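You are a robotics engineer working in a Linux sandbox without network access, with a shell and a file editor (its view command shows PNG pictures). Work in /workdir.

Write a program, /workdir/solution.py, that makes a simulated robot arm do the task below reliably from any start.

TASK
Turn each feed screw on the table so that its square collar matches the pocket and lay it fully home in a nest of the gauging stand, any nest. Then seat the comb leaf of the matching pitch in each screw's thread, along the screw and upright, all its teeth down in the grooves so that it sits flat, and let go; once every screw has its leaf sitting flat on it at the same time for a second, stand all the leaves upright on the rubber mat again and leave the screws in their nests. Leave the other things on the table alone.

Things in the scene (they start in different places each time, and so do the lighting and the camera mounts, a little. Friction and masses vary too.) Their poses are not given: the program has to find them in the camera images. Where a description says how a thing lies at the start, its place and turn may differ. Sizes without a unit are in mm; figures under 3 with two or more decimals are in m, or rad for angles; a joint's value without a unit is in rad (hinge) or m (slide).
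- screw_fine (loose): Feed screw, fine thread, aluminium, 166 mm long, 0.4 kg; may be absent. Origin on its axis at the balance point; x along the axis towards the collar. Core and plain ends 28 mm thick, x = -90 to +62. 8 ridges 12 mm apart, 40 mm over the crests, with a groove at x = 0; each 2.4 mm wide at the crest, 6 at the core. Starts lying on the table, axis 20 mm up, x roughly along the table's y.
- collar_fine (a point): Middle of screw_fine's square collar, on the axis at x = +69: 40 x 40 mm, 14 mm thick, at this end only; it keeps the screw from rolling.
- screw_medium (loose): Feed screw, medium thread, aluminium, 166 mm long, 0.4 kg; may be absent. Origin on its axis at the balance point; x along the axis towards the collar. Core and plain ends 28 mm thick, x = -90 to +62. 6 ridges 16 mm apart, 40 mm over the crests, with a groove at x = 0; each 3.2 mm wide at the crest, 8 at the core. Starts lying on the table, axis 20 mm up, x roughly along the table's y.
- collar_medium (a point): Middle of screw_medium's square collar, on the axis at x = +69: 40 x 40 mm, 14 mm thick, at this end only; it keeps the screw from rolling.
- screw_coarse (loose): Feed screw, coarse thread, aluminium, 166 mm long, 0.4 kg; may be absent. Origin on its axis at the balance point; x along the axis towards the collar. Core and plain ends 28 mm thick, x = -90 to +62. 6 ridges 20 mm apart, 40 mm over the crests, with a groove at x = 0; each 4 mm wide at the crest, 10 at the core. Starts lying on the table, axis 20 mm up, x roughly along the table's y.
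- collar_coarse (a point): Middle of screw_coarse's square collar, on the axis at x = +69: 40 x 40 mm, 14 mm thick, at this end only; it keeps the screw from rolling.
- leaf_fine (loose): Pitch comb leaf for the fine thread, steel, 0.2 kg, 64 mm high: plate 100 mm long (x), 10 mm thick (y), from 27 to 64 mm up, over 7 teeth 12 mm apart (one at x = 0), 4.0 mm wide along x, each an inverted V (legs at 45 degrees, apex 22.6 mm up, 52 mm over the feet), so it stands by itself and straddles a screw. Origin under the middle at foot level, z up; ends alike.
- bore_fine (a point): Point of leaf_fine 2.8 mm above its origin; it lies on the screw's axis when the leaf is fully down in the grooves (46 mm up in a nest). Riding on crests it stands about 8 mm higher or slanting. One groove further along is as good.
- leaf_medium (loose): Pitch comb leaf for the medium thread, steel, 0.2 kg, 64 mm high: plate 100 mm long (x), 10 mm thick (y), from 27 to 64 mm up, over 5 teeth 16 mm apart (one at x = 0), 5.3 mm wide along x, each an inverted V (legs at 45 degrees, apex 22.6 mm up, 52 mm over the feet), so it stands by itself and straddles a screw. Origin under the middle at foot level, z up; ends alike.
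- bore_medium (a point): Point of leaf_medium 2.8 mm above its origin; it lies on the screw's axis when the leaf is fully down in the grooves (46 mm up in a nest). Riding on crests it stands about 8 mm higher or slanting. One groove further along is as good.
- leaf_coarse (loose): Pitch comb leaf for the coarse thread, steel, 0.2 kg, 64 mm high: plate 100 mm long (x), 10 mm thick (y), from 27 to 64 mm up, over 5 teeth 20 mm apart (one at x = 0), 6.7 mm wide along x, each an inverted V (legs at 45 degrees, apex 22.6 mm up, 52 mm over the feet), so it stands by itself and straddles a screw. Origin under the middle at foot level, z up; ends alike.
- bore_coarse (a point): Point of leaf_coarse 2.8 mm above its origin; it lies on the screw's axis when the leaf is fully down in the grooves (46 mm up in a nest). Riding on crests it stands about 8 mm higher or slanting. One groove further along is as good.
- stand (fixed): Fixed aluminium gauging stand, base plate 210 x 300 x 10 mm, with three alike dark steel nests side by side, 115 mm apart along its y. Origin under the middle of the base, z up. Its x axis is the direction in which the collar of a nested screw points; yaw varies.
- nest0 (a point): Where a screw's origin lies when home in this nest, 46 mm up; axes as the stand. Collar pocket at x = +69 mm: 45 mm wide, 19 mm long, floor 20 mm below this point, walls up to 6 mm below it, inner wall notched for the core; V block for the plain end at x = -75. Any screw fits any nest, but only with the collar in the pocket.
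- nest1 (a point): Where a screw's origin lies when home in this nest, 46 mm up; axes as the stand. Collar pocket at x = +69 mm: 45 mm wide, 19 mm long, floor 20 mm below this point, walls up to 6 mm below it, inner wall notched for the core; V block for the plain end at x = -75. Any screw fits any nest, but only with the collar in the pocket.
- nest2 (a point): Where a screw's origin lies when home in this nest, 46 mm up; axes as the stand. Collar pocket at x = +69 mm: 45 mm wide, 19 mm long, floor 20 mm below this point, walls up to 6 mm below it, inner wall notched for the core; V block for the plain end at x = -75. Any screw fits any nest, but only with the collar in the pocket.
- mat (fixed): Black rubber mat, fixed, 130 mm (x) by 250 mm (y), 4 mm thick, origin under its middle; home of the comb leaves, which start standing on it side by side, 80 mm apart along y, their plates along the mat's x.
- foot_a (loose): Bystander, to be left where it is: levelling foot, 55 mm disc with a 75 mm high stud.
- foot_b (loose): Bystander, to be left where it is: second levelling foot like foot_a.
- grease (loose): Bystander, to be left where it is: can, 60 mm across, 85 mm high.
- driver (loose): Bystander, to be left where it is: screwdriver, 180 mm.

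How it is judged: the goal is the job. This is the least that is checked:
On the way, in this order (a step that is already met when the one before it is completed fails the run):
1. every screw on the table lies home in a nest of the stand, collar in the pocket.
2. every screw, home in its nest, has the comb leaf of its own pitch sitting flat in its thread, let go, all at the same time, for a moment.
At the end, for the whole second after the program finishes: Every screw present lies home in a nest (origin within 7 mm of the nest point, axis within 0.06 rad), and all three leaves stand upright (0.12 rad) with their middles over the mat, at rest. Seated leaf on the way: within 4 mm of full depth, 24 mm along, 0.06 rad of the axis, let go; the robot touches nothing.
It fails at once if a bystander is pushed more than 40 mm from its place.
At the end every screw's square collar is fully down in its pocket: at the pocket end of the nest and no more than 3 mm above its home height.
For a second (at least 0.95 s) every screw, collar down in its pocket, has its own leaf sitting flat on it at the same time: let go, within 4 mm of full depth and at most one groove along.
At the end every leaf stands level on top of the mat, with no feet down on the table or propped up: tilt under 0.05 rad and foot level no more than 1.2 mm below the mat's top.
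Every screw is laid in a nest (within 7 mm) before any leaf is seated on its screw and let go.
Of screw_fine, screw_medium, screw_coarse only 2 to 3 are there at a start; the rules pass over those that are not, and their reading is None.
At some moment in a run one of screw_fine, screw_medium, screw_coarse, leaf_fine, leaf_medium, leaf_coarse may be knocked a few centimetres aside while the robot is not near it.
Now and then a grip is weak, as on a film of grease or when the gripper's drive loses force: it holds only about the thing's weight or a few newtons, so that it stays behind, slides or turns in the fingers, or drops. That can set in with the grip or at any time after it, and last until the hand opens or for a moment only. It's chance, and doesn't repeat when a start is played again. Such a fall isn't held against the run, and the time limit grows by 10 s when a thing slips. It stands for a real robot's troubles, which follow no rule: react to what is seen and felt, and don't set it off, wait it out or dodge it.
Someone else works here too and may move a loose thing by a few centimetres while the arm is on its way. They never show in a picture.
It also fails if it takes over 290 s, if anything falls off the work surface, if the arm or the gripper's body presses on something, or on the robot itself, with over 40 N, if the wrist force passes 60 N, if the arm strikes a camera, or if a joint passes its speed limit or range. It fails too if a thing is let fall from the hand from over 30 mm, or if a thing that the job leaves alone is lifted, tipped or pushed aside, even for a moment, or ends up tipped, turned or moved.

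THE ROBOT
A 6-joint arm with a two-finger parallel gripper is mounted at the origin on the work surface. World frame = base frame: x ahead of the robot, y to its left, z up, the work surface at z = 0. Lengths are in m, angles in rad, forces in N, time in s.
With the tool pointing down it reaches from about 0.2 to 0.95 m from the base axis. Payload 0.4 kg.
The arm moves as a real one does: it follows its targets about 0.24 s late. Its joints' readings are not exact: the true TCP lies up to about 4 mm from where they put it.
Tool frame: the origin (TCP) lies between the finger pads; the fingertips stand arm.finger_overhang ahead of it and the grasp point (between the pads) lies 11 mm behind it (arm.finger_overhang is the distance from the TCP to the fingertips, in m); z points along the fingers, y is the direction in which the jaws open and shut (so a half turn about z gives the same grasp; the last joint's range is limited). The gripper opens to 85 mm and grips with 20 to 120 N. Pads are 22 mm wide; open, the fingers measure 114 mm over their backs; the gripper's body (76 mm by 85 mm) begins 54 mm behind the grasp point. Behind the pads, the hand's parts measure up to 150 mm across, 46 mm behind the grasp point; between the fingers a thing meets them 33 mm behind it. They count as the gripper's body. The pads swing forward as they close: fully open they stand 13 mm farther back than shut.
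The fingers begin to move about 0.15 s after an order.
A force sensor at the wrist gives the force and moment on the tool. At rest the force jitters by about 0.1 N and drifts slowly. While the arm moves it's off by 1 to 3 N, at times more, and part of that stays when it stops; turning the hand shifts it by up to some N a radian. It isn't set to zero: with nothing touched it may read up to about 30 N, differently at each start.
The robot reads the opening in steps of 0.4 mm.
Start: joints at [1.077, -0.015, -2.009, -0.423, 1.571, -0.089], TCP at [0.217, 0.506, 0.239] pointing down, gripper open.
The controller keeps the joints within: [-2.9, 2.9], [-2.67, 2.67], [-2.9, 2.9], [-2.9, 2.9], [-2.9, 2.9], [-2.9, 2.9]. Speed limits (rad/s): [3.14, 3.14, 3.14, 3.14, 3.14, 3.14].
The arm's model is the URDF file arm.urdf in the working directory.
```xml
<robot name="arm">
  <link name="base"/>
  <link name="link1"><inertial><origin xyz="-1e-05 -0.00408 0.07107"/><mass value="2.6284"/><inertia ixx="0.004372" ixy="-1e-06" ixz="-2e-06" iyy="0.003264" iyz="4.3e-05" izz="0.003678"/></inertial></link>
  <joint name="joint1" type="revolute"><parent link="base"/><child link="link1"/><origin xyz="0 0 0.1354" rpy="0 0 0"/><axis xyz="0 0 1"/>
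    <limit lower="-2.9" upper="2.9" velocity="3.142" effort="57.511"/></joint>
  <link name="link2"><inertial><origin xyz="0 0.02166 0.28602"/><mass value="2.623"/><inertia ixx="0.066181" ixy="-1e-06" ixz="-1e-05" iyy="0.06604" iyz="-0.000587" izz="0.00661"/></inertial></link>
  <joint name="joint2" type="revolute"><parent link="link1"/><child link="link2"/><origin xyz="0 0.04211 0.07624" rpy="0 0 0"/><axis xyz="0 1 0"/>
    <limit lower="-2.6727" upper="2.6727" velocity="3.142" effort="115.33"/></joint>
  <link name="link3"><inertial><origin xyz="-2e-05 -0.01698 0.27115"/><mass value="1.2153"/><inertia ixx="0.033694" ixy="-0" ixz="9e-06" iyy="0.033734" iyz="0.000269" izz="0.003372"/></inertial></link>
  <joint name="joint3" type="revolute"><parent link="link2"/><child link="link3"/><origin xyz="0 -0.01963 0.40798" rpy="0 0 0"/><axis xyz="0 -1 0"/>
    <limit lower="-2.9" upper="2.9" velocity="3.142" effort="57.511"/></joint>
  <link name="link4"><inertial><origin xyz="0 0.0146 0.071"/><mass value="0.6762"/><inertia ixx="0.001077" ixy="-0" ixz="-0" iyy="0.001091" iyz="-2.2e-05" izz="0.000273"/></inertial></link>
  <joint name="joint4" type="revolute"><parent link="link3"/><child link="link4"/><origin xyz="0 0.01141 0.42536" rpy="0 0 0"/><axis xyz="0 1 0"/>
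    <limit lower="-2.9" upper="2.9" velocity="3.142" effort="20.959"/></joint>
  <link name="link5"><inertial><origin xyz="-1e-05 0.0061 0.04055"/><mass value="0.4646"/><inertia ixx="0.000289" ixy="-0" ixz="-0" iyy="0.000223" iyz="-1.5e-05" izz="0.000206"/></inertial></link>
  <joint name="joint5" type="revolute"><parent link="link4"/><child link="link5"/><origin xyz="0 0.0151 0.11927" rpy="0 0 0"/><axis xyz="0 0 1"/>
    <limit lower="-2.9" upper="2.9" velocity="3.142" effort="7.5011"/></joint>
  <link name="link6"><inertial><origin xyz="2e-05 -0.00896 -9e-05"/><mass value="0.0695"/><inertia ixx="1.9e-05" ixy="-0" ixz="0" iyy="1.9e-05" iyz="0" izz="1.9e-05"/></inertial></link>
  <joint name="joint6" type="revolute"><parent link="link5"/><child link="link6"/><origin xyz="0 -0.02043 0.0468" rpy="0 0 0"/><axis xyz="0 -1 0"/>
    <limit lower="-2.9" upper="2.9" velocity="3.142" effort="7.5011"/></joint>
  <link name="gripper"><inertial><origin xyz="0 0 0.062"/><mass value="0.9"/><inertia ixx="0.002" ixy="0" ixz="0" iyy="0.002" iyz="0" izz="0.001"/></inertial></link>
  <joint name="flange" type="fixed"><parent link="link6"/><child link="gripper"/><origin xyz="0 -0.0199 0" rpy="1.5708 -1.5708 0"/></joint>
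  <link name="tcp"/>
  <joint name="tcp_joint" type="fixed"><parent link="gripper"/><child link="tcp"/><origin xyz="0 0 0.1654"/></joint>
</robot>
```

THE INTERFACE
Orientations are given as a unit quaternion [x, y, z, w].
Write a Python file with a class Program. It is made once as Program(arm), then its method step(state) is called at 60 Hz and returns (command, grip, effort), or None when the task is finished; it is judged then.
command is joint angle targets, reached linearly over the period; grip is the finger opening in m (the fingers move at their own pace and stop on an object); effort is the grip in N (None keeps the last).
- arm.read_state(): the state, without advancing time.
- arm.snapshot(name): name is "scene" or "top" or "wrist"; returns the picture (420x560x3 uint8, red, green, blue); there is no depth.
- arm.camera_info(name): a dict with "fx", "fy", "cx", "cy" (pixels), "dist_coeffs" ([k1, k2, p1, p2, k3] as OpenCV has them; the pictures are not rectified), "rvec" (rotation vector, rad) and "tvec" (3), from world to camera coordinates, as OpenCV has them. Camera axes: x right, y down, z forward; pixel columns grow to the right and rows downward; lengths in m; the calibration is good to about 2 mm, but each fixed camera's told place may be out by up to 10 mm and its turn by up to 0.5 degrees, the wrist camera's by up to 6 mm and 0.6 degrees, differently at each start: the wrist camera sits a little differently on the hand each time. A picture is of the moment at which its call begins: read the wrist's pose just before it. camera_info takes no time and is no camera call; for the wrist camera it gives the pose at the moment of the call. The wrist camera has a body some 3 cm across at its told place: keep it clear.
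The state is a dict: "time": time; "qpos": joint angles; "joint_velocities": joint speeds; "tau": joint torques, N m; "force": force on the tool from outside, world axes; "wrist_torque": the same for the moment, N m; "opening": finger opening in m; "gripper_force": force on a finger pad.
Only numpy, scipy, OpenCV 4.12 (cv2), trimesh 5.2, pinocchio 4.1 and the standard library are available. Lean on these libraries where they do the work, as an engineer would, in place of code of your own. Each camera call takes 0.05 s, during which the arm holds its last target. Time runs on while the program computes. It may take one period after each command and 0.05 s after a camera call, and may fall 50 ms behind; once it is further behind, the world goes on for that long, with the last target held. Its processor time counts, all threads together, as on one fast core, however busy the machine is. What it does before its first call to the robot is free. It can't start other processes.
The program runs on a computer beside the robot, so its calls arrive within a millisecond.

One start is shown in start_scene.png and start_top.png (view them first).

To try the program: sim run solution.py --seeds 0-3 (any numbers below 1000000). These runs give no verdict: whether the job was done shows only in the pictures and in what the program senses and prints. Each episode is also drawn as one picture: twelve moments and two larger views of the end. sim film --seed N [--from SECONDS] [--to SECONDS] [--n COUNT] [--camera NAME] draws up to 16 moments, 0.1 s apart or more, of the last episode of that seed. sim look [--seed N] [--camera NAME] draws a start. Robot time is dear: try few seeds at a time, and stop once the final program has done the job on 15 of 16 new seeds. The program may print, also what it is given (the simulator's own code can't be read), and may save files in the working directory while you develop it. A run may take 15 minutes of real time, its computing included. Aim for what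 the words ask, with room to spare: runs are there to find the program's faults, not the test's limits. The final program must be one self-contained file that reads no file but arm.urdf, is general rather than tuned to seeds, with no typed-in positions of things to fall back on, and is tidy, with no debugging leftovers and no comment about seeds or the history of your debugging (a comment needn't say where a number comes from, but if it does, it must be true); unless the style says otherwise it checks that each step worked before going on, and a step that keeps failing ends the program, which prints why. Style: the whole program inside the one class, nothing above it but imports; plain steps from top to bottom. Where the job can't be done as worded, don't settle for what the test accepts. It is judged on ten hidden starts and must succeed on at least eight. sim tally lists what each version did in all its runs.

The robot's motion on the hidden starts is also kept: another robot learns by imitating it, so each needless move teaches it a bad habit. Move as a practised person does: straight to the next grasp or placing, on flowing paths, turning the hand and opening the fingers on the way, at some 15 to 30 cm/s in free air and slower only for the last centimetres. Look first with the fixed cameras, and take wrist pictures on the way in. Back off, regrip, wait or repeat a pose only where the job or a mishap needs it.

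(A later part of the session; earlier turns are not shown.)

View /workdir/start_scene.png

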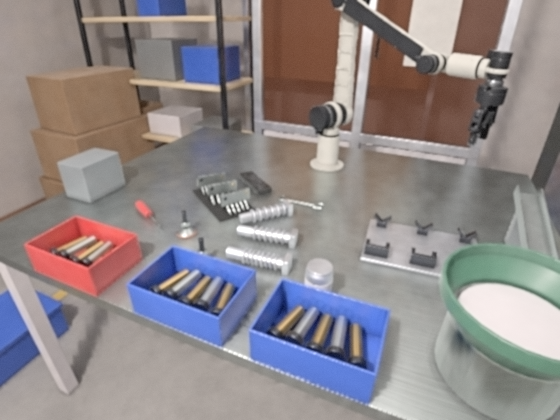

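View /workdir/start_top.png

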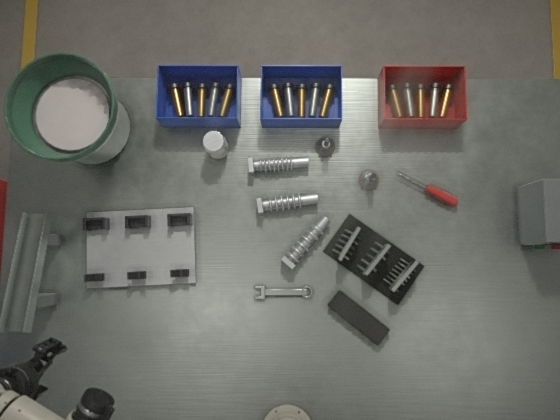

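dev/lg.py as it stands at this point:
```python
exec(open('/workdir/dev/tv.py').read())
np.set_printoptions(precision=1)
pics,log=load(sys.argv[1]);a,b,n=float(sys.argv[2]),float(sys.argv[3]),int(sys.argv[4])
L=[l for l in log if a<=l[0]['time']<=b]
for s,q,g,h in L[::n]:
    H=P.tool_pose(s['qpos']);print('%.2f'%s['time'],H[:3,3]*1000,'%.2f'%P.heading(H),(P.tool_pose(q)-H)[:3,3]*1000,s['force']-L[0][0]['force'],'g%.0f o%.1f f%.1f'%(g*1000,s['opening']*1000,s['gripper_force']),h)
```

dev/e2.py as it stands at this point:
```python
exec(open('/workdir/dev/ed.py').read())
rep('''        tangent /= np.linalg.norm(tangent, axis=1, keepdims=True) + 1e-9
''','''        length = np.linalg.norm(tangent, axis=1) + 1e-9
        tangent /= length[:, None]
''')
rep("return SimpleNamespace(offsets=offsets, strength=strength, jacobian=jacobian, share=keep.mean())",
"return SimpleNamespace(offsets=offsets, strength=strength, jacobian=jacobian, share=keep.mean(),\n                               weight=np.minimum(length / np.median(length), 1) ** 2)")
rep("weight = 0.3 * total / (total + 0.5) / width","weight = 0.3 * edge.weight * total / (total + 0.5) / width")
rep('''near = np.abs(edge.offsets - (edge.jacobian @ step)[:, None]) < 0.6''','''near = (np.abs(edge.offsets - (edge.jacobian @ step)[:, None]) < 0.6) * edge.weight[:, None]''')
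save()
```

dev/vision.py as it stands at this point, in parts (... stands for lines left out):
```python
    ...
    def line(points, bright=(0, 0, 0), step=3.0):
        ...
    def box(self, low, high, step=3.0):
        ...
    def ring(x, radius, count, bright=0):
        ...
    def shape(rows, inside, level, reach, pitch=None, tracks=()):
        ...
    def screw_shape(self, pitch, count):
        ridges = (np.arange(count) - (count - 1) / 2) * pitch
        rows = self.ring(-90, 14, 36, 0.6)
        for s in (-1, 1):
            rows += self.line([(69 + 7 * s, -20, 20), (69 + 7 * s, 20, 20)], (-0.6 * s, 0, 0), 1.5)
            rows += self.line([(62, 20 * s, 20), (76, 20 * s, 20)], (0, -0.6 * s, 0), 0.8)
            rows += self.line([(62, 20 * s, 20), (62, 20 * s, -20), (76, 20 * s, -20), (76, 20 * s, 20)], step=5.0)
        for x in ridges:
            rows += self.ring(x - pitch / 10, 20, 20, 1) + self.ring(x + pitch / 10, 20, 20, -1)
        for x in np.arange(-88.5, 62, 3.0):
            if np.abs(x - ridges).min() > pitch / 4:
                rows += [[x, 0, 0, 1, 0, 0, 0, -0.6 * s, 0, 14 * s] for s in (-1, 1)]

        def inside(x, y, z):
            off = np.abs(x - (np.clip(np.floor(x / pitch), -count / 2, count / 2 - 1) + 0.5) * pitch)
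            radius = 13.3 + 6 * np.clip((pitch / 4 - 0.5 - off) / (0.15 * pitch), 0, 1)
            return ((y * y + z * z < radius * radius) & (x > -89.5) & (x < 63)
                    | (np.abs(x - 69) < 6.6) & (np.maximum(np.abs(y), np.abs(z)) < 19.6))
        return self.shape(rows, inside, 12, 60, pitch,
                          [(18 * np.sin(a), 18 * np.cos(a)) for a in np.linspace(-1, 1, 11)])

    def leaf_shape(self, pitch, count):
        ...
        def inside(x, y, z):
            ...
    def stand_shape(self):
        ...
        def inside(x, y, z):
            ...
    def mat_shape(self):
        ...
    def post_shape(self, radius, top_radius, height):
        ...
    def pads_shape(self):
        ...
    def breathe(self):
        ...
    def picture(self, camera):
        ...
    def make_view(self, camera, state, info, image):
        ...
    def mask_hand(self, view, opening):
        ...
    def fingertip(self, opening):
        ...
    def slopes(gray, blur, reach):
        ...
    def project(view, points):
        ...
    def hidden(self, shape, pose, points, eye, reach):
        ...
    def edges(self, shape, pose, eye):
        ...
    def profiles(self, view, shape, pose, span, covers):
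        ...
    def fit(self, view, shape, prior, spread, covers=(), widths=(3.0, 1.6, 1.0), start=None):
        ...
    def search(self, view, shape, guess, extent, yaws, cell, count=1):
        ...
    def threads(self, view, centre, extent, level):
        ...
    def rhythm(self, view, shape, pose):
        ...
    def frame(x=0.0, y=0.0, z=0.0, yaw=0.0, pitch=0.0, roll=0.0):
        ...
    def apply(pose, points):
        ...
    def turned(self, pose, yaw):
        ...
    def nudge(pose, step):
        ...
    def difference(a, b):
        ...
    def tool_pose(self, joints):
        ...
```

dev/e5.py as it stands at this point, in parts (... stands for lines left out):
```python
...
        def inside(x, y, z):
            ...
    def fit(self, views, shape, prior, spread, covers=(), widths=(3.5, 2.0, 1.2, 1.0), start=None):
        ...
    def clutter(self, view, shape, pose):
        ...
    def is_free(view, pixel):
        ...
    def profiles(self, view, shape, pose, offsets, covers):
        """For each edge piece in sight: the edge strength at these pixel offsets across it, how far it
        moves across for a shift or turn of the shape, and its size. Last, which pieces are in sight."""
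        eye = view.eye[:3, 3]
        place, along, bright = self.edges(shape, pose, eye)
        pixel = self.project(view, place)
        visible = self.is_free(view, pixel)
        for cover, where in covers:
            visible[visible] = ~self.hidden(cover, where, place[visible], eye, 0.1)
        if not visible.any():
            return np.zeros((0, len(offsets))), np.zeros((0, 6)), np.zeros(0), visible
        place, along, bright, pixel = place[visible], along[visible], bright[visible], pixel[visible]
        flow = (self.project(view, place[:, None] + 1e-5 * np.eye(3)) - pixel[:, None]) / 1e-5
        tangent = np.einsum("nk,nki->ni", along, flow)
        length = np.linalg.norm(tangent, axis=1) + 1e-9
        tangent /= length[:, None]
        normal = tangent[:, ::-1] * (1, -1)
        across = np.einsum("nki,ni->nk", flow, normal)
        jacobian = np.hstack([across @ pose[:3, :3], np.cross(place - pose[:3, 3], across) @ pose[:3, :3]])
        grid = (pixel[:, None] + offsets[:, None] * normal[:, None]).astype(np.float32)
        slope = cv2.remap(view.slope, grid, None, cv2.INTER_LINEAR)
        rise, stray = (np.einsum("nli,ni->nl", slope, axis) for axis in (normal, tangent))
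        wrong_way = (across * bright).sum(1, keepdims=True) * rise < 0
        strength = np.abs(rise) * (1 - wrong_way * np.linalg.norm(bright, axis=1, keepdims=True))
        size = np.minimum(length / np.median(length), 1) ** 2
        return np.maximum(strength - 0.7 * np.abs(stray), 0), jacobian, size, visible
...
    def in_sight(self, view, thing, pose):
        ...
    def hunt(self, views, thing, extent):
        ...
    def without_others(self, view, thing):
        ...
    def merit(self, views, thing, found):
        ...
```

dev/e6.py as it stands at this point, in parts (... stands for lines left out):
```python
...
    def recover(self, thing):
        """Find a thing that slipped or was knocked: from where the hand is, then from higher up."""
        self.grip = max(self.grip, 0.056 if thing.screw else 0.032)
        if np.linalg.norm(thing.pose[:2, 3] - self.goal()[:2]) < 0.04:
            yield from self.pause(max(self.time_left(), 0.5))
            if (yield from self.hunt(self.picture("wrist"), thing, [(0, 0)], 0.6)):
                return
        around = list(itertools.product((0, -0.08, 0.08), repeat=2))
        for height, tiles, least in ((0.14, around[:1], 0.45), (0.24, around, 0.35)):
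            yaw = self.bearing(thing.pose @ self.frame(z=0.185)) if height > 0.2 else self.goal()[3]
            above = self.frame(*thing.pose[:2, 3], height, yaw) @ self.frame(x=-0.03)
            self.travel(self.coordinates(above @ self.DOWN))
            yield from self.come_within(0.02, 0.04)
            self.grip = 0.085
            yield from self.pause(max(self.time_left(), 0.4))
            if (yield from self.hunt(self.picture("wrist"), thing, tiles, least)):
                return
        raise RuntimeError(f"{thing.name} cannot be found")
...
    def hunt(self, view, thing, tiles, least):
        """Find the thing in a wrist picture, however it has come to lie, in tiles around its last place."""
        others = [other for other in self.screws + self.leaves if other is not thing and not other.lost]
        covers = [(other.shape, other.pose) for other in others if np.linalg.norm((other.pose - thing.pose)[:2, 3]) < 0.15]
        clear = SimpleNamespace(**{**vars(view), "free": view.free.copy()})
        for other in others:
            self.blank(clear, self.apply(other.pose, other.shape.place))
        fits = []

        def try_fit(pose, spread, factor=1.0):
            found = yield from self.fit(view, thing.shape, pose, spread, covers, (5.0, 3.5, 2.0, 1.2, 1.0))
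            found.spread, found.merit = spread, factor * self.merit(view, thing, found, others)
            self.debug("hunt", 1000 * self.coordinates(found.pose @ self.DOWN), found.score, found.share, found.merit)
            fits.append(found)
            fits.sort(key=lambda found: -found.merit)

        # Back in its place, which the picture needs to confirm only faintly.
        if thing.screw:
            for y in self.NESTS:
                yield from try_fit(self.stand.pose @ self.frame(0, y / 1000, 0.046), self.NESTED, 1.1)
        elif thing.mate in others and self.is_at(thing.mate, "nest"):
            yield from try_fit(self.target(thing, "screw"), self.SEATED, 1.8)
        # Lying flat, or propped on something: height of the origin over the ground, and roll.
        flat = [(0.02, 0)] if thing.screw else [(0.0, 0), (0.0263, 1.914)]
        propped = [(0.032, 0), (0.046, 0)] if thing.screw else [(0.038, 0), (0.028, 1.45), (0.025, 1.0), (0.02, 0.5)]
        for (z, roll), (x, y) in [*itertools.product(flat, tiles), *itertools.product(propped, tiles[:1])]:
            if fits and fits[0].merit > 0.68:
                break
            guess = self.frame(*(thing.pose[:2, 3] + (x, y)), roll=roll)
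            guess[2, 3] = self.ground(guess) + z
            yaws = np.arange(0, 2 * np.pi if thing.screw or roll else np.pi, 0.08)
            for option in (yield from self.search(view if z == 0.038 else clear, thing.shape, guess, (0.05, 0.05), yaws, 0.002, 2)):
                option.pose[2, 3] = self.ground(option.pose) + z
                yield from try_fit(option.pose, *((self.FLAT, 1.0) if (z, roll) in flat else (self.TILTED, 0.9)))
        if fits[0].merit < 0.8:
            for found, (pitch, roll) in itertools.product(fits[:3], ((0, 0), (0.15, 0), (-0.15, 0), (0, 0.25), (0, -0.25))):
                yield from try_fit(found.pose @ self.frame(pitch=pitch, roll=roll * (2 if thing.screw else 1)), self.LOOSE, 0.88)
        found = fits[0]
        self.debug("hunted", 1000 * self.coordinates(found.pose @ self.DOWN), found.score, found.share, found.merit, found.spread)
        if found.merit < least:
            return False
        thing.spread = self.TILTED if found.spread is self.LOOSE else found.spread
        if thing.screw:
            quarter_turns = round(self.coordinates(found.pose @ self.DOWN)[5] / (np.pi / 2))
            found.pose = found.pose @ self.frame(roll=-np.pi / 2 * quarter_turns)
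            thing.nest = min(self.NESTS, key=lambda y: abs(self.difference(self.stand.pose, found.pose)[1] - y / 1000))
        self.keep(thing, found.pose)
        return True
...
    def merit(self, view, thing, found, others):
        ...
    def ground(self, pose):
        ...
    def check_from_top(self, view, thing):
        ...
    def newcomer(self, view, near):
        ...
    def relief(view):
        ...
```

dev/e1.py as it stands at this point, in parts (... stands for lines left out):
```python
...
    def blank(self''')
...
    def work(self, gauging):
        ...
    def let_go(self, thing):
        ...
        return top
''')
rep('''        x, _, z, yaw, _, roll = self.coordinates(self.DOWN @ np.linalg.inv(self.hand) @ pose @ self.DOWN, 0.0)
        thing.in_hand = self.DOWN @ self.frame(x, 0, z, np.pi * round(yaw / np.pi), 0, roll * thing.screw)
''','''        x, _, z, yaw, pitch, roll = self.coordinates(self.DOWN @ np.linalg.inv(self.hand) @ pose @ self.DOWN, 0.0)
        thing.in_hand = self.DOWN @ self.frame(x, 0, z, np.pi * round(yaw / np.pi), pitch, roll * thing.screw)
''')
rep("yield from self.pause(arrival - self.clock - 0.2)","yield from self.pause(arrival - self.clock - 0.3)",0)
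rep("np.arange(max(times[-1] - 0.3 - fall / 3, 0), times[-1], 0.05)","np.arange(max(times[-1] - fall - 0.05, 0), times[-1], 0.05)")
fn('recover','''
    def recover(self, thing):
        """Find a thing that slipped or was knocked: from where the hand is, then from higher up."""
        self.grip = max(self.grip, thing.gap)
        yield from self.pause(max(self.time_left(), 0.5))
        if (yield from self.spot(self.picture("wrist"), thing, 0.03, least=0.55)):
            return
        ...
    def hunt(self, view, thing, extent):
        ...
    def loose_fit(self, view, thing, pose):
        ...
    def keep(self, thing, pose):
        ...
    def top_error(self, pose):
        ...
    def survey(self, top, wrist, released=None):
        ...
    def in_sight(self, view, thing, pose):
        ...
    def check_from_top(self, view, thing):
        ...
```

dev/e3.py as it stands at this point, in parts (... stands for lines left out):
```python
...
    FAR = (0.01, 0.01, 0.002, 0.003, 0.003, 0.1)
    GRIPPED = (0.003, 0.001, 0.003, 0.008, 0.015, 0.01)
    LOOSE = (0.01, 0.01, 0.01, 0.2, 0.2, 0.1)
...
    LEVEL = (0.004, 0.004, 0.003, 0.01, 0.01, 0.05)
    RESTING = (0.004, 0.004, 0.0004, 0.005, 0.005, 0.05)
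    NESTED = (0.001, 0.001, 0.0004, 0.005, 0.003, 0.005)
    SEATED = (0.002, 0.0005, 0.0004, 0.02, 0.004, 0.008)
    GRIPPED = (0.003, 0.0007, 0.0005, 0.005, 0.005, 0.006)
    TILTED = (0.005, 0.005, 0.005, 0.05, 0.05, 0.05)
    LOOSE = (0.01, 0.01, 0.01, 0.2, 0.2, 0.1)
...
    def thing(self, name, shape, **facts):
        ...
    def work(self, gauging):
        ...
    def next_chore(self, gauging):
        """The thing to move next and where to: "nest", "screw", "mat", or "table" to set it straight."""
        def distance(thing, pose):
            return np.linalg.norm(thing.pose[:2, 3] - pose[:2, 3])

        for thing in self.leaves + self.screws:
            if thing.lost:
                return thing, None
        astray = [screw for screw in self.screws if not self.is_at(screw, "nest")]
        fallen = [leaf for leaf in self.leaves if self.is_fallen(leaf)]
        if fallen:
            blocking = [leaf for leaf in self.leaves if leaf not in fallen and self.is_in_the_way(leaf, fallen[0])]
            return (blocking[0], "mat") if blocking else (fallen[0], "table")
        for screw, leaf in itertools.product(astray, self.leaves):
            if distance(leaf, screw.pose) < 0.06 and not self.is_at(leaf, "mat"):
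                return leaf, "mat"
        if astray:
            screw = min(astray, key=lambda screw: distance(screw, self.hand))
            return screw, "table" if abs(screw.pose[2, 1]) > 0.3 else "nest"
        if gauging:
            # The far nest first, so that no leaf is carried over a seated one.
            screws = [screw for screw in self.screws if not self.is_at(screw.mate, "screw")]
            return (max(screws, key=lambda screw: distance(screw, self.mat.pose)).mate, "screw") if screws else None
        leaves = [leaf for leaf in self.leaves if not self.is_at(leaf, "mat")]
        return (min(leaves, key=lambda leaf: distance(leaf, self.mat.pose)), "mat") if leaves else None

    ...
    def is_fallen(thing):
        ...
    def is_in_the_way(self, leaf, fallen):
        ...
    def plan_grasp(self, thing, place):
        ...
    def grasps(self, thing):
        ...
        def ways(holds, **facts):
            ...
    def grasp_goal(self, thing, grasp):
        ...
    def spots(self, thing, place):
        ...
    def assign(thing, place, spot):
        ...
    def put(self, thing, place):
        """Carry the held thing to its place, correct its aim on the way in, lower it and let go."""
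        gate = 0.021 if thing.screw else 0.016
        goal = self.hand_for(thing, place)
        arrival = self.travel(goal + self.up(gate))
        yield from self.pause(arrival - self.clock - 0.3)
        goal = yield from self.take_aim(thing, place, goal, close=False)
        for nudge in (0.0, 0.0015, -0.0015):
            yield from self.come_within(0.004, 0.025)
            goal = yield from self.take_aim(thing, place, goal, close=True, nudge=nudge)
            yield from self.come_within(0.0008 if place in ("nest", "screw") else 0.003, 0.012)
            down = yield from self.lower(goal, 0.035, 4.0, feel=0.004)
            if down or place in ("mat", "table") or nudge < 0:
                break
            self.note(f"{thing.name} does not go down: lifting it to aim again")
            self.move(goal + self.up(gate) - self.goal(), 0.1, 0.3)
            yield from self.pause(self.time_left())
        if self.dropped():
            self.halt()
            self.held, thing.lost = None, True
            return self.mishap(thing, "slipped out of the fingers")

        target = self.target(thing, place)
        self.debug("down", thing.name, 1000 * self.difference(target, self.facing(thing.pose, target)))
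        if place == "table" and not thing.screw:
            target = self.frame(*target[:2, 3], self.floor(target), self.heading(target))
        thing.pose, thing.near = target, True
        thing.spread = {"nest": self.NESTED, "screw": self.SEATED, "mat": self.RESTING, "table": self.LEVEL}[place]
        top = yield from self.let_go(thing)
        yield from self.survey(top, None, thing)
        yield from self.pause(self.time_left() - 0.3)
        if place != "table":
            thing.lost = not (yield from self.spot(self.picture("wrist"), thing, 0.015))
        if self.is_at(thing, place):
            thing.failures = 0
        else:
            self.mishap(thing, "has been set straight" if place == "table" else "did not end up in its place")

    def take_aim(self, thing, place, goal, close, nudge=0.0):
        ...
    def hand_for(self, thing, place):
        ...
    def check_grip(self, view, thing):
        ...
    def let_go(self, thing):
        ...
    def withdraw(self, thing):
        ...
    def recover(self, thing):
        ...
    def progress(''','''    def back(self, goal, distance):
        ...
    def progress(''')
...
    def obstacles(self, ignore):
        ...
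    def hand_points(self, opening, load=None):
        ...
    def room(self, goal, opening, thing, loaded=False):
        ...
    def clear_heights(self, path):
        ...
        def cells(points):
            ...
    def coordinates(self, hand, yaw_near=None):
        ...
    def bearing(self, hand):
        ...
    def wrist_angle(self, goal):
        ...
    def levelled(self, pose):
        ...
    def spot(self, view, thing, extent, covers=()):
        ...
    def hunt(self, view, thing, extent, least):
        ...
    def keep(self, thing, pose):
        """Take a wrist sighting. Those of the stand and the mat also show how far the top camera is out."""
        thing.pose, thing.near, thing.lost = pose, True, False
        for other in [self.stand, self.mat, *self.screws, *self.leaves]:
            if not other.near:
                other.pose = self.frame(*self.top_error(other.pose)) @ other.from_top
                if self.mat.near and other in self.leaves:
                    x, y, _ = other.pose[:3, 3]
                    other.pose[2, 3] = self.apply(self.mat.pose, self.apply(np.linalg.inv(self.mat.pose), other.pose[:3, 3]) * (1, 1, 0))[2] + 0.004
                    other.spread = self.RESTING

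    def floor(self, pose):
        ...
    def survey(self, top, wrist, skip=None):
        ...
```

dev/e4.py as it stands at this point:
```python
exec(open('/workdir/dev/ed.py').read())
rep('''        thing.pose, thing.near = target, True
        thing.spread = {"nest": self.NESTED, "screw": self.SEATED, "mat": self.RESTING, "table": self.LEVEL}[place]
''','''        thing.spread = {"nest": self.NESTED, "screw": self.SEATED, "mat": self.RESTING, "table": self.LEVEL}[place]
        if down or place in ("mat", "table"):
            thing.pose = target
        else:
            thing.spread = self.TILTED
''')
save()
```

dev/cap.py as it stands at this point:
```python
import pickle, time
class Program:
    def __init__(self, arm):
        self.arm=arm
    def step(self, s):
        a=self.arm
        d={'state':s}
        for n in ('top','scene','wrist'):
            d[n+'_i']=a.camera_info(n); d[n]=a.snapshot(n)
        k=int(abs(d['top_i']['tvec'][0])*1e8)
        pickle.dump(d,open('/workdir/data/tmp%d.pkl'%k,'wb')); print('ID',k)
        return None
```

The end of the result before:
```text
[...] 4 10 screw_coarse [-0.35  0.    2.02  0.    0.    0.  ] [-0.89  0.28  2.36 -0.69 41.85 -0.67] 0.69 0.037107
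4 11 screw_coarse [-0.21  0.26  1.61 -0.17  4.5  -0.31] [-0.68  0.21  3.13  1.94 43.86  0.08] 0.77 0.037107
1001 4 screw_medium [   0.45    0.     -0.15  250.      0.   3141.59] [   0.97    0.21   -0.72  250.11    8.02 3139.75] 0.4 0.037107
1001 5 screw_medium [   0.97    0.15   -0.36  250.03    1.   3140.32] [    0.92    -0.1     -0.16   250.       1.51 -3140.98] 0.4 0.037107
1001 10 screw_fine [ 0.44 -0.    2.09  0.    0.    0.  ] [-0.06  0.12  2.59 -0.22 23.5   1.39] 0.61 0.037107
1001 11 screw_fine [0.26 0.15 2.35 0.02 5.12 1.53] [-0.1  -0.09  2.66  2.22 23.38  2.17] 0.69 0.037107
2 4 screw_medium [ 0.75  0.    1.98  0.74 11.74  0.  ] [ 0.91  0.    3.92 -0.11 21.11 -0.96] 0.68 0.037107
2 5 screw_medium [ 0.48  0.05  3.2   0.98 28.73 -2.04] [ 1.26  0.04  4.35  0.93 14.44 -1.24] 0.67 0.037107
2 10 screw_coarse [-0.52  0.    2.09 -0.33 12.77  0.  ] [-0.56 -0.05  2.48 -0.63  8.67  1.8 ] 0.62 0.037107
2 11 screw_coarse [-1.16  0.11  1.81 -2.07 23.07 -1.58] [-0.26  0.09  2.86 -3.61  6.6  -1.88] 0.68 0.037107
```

```bash
cd /workdir; cat > dev/t12.py <<'E'
exec(open('/workdir/dev/tv.py').read())
def mk(pitch,count,b,root,nr,core):
    o=P.screw_shape(pitch,count);rows=np.c_[o.place*1000,o.along,o.bright,o.radius*1000]
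    ring=np.isclose(np.abs(rows[:,6]),1);rows=rows[~ring];rows[rows[:,9]!=0,7]*=core/.6;rows=rows.tolist()
    for x in (np.arange(count)-(count-1)/2)*pitch:
        rows+=P.ring(x-pitch/10,20,nr,b)+P.ring(x+pitch/10,20,nr,-b)
        if root: rows+=P.ring(x-pitch/4,14.2,root)+P.ring(x+pitch/4,14.2,root)
    return P.shape(rows,o.inside,12,60,pitch,o.tracks*1000)
D=[]
for seed in (1003,1013,4,1001,2):
  pics,log=load(seed)
  for k,p in enumerate(pics[:-1]):
    if p['cam']!='wrist' or k<2: continue
    v=V(p)
    if p['held'] and p['held'][0][:3]=='scr' and not(seed==1013 and k<10): D.append(('hf' if p['held'][1][0,0]<0 else 'h',v,p['held'][0],v.hand@p['held'][1]))
    elif not p['held'] and pics[k+1]['held'] and pics[k+1]['held'][0][:3]=='scr':
        n=pics[k+1]['held'][0];D.append(('t',v,n,p['poses'][n]));D.append(('t',V(pics[k-1]),n,p['poses'][n]))
rng=np.random.default_rng(0)
for var in ((1,0,20,.6),(.5,0,20,.6),(.5,14,20,.6),(.5,14,20,.2),(.3,14,28,.2),(.5,0,32,.2),(.7,14,28,0),(0,14,28,0)):
    S={'screw_'+k:mk(p,c,*var) for k,(p,c,_) in P.KINDS.items()};R={}
    for tag,v,n,pose in D:
        sp=P.LEVEL if tag=='t' else (.004,.001,.003,.005,.02,.006)
        r=run(P.fit(v,S[n],pose,sp));e=[];bad=[]
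        for d in ((.002,0,0,0,0,0),(-.002,0,.002,0,0,0),(0,.002,0,0,0,-.03),(0,-.002,0,0,0,.03)):
            q=run(P.fit(v,S[n],r.pose,sp,start=P.nudge(r.pose,np.array(d))));e.append(np.abs(P.difference(r.pose,q.pose)[[0,1,5]]*(1,1,.07)).max()*1000)
        h=max(run(P.fit(v,S[n],r.pose@P.frame(x*S[n].pitch/1000),sp)).score for x in (-1,1))
        R.setdefault(tag,[]).append((r.score,r.score-h,max(e),abs(P.difference(pose,r.pose)[0])*1000))
    print(var,' '.join('%s sc %.2f/%.2f mg %.2f conv %.2f/%.1f dx %.1f |'%(t,np.min(x,0)[0],np.mean(x,0)[0],np.min(x,0)[1],np.mean(x,0)[2],np.max(x,0)[2],np.max(x,0)[3]) for t,x in R.items()))
E
python3 dev/t12.py
```

```text
(1, 0, 20, 0.6) t sc 0.40/0.66 mg 0.10 conv 0.37/3.7 dx 0.9 | hf sc 0.38/0.45 mg 0.07 conv 2.82/6.2 dx 1.2 | h sc 0.57/0.69 mg 0.26 conv 0.08/0.2 dx 0.9 |
(0.5, 0, 20, 0.6) t sc 0.40/0.67 mg 0.10 conv 0.23/3.7 dx 0.9 | hf sc 0.44/0.51 mg 0.07 conv 2.09/4.1 dx 1.1 | h sc 0.61/0.71 mg 0.27 conv 0.08/0.2 dx 0.9 |
(0.5, 14, 20, 0.6) t sc 0.40/0.61 mg 0.09 conv 0.36/3.7 dx 1.4 | hf sc 0.45/0.50 mg 0.07 conv 1.94/4.1 dx 1.1 | h sc 0.57/0.67 mg 0.24 conv 0.08/0.2 dx 1.0 |
(0.5, 14, 20, 0.2) t sc 0.43/0.62 mg 0.08 conv 0.23/3.8 dx 1.6 | hf sc 0.55/0.58 mg 0.05 conv 0.03/0.1 dx 1.1 | h sc 0.59/0.69 mg 0.23 conv 0.07/0.2 dx 1.0 |
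(0.3, 14, 28, 0.2) t sc 0.37/0.62 mg 0.08 conv 0.24/3.7 dx 1.0 | hf sc 0.57/0.60 mg 0.04 conv 0.03/0.1 dx 1.0 | h sc 0.60/0.69 mg 0.21 conv 0.06/0.1 dx 1.0 |
(0.5, 0, 32, 0.2) t sc 0.37/0.65 mg 0.08 conv 0.25/3.7 dx 0.9 | hf sc 0.52/0.57 mg 0.05 conv 0.03/0.1 dx 1.1 | h sc 0.57/0.68 mg 0.22 conv 0.07/0.1 dx 0.9 |
(0.7, 14, 28, 0) t sc 0.38/0.61 mg 0.07 conv 0.38/3.7 dx 0.9 | hf sc 0.53/0.56 mg 0.00 conv 0.03/0.1 dx 1.1 | h sc 0.55/0.66 mg 0.21 conv 0.06/0.1 dx 1.0 |
(0, 14, 28, 0) t sc 0.43/0.63 mg 0.08 conv 0.38/3.8 dx 1.8 | hf sc 0.62/0.65 mg 0.05 conv 0.03/0.1 dx 1.0 | h sc 0.64/0.72 mg 0.21 conv 0.06/0.1 dx 0.9 |
```

```bash
cd /workdir; cat > dev/e7.py <<'E'
exec(open('/workdir/dev/ed.py').read())
rep("self.ring(x - pitch / 10, 20, 20, 1) + self.ring(x + pitch / 10, 20, 20, -1)","self.ring(x - pitch / 10, 20, 24, 0.8) + self.ring(x + pitch / 10, 20, 24, -0.8)")
rep("np.linalg.norm(bright, axis=1, keepdims=True))","np.linalg.norm(bright, axis=1, keepdims=True) ** 3)")
rep("thing, [(0, 0)], 0.6)","thing, [(0, 0)], 0.48)")
rep("TRIES = 5","TRIES = 7")
rep('''        if not (yield from self.lower(goal, 0.09 if thing.failures == 0 and place != "table" else 0.035, 8.0)):
''','''        awkward = thing.spread is self.TILTED or self.is_fallen(thing)
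        if not (yield from self.lower(goal, 0.03 if awkward else 0.07, 7.0)):
''')
rep('''            forces.append(self.state["force"][2])
            if np.mean(forces[-2:]) - np.median(forces[:15]) > limit:
''','''            forces.append(self.state["force"])
            rise = np.mean(forces[-2:], axis=0) - np.median(forces[:15], axis=0)
            if rise[2] > limit or np.linalg.norm(rise) > 14:
''')
rep("                self.base[2] = self.hand[2, 3]\n","                self.base[:3] = self.hand[:3, 3]\n")
rep("return self.hand[2, 3] < goal[2] + 0.004","return np.linalg.norm(self.base[:3] - goal[:3]) < 0.004 or self.base[2] < goal[2]")
rep('''        yield from self.pause(arrival - self.clock - 0.3)
        goal = yield from self.take_aim(thing, place, goal, close=False)
''','''        looked = self.clock
        while self.clock < arrival - 0.3 and not self.dropped():
            if self.state["gripper_force"] < 0.93 * self.effort and self.clock > looked + 0.5:
                # The grip gave for a moment: the load may now hang lower.
                yield from self.pause(0.15)
                goal, looked = (yield from self.take_aim(thing, place, goal, ())), self.clock
            yield
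        guides = {"nest": [self.stand], "screw": [self.stand, thing.mate], "mat": [self.mat], "table": []}[place]
        goal = yield from self.take_aim(thing, place, goal, guides, 0.025)
''')
rep("            goal = yield from self.take_aim(thing, place, goal, close=True, nudge=nudge)\n","            if snug:\n                goal = yield from self.take_aim(thing, place, goal, guides[-1:], nudge=nudge)\n")
rep('self.come_within(0.0008 if place in ("nest", "screw") else 0.003, 0.012)','self.come_within(0.0008 if snug else 0.003, 0.012)')
rep('if down or place in ("mat", "table") or nudge < 0:','if down or not snug or nudge < 0:')
rep('if down or place in ("mat", "table"):','if down or not snug:')
rep("        gate = 0.021 if thing.screw else 0.016\n","        gate, snug = 0.021 if thing.screw else 0.016, place in (\"nest\", \"screw\")\n")
fn('take_aim','''
    def take_aim(self, thing, place, goal, guides, extent=0.0, nudge=0.0):
        """See the held thing and what fixes its place in one wrist picture, and steer for where they meet."""
        if self.dropped():
            return goal
        view = self.picture("wrist")
        yield from self.check_grip(view, thing)
        covers = [(thing.shape, view.hand @ thing.in_hand)]
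        for guide in guides:
            yield from self.spot(view, guide, 0.0 if guide.near else extent, covers)
        better = self.hand_for(thing, place)
        better[:3] += nudge * self.stand.pose[:3, 0]
        self.move(better - goal, 0.1, 0.25)
        return better
''')
rep("return np.array([(tops[cells(points)] - points[:, 2]).max() + 0.012 for points in parts])","margin = 0.02 if self.held in self.leaves else 0.012\n        return np.array([(tops[cells(points)] - points[:, 2]).max() + margin for points in parts])")
rep("self.held in self.leaves","self.held and not self.held.screw")
rep("other in self.leaves:\n                    other.pose[2, 3]","any(other is leaf for leaf in self.leaves):\n                    other.pose[2, 3]")
rep("if leaf not in fallen and self.is_in","if not self.is_fallen(leaf) and self.is_in")
rep("elif thing.mate in others and self.is_at","elif thing.mate.pose is not None and self.is_at")
save()
E
python3 dev/e7.py; sed -i "s/for n in ('top','scene','wrist')/for n in ('top','wrist')/" dev/cap.py; sim run dev/cap.py --seeds 40-99 | awk '/^seed/{s=$2+0} /ID/{printf "mv data/tmp%s.pkl data/cap%03d.pkl\n",$2,s}' | sh
cat > dev/t13.py <<'E'
exec(open('/workdir/dev/tv.py').read())
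ims=[]
for f in sorted(glob.glob('data/cap*')):
    d=pickle.load(open(f,'rb'))
    P=Program(SimpleNamespace(finger_overhang=.008,read_state=lambda:d['state'],camera_info=lambda n:d[n+'_i'],snapshot=lambda n:d[n]))
    P.state=d['state'];P.deadline=1e9;L=[];P.debug=lambda *a:L.append(a);P.note=lambda t:0
    try: run(P.first_look())
    except RuntimeError as e: print(f,e);continue
    c=[a for a in L if a[0]=='screw?'];acc=[];rej=[]
    for a in c:
        (acc if any(s.name==a[1] and np.linalg.norm(s.from_top[:2,3]*1000-a[2])<1 for s in P.screws) else rej).append((a[3]*a[4],a[3],a[4]))
    P.base=P.coordinates(P.tool_pose(d['state']['qpos']));P.joints=d['state']['qpos']
    o=''
    for sc in P.screws:
        g=P.plan_grasp(sc,'nest');goal=P.grasp_goal(sc,g);o+=' %d%s'%(1000*P.room(goal,g.gap,sc),'L' if abs(goal[5])>.1 else '')
    st=[a for a in L if a[0]=='spot']
    mn=np.min(acc,0);mx=max(rej,default=(0,0,0));pd=[a for a in L if a[0]=='pads'][0]
    if mn[0]<.16 or mx[0]>.07 or pd[2]<.85 or 'L' in o or (st and (st[0][4]<.6 or np.abs(st[0][3][:3]).max()>20)):print(f[8:11],len(P.screws),'min',mn,'rej',np.array(mx),'pads %.2f'%pd[2],o,(st[0][3][:3],round(st[0][4],2)) if st else '')
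    v=P.make_view('top',d['state'],d['top_i'],d['top']);im=draw(v,[(s.shape,s.from_top) for s in P.screws],1)
    for p in P.posts:
        for u in P.project(v,p): cv2.circle(im,tuple(u.round().astype(int).tolist()),1,(0,255,0),-1)
    im=im[120:300,200:410].copy();cv2.putText(im,f[9:11],(2,175),0,.4,(0,255,255));ims.append(im)
mont(ims,10)
E
python3 dev/t13.py
```

View /workdir/pics/a.png

```text
005 3 min [0.34 0.45 0.73] rej [0.02 0.08 0.22] pads 0.93  8 33 13L 
008 2 min [0.21 0.29 0.73] rej [0.02 0.08 0.32] pads 1.03  45L 44 
009 2 min [0.27 0.33 0.8 ] rej [0.06 0.17 0.33] pads 0.95  55 14L 
014 2 min [0.14 0.22 0.65] rej [0.05 0.18 0.27] pads 1.00  51 55 
015 3 min [0.16 0.22 0.62] rej [0.05 0.18 0.27] pads 0.96  18 35 55 
016 2 min [0.33 0.41 0.79] rej [0.08 0.17 0.48] pads 0.94  30 25 
026 2 min [0.18 0.29 0.61] rej [0.01 0.06 0.15] pads 1.02  43 11L 
027 2 min [0.13 0.21 0.61] rej [0.04 0.12 0.33] pads 0.99  55 44 
032 3 min [0.32 0.43 0.72] rej [0.02 0.1  0.21] pads 0.96  40 37 14L (array([  0.32, -17.28,  -3.33]), np.float64(1.04))
033 3 min [0.17 0.29 0.58] rej [0.09 0.17 0.5 ] pads 1.00  38 52 55 
038 2 min [0.21 0.29 0.74] rej [0.02 0.08 0.26] pads 0.99  55 34L 
039 2 min [0.13 0.23 0.56] rej [0.04 0.12 0.3 ] pads 0.96  42 54 
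042 2 min [0.21 0.41 0.51] rej [0.03 0.09 0.31] pads 1.02  21L 54 
044 2 min [0.27 0.35 0.74] rej [0.01 0.09 0.13] pads 0.95  46 17L (array([-7.75,  2.72, -2.1 ]), np.float64(0.81))
048 2 min [0.3  0.34 0.78] rej [0.08 0.1  0.78] pads 0.99  53 55 
053 2 min [0.26 0.4  0.65] rej [0.03 0.12 0.24] pads 0.96  56 15L (array([ 5.6 , 14.06, -2.48]), np.float64(0.84))
055 3 min [0.14 0.25 0.56] rej [0.01 0.1  0.11] pads 1.00  18 11 55 
056 3 min [0.11 0.24 0.45] rej [0 0 0] pads 1.00  38 17 29 
058 2 min [0.22 0.36 0.59] rej [0.08 0.22 0.35] pads 0.96  55 29 
060 2 min [0.24 0.36 0.56] rej [0 0 0] pads 0.96  46L 7 
062 3 min [0.23 0.41 0.45] rej [0.13 0.27 0.49] pads 1.01  42 25 19 
068 2 min [0.27 0.35 0.76] rej [0.09 0.27 0.35] pads 0.94  55 55 
070 2 min [0.15 0.31 0.47] rej [0.05 0.17 0.27] pads 0.98  13 15 
071 2 min [0.19 0.33 0.55] rej [0.01 0.09 0.12] pads 0.96  45L 55 
074 2 min [0.2  0.31 0.63] rej [0 0 0] pads 0.98  21L 55 
data/cap075.pkl fewer than two screws are in sight
077 2 min [0.17 0.35 0.5 ] rej [0.11 0.27 0.41] pads 0.97  40 24 (array([-3.95, -8.37, -2.86]), np.float64(0.97))
079 3 min [0.29 0.42 0.67] rej [0.21 0.29 0.72] pads 1.00  23 50 31 
082 3 min [0.13 0.22 0.58] rej [0.03 0.09 0.27] pads 1.00  37 36 48 
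089 3 min [0.24 0.38 0.64] rej [0.02 0.08 0.26] pads 1.01  5L 55 45 (array([-3.66, -3.51, -1.17]), np.float64(1.0))
090 2 min [0.14 0.26 0.53] rej [0 0 0] pads 1.01  36 36 
095 3 min [0.33 0.43 0.69] rej [0.1  0.14 0.68] pads 1.00  22 15 55 
097 3 min [0.16 0.26 0.6 ] rej [0.03 0.09 0.38] pads 0.93  11 55 38 
098 3 min [0.15 0.25 0.58] rej [0.02 0.11 0.19] pads 0.95  27 47 56 
099 3 min [0.19 0.34 0.57] rej [0.05 0.21 0.26] pads 0.92  22 30L 55
```

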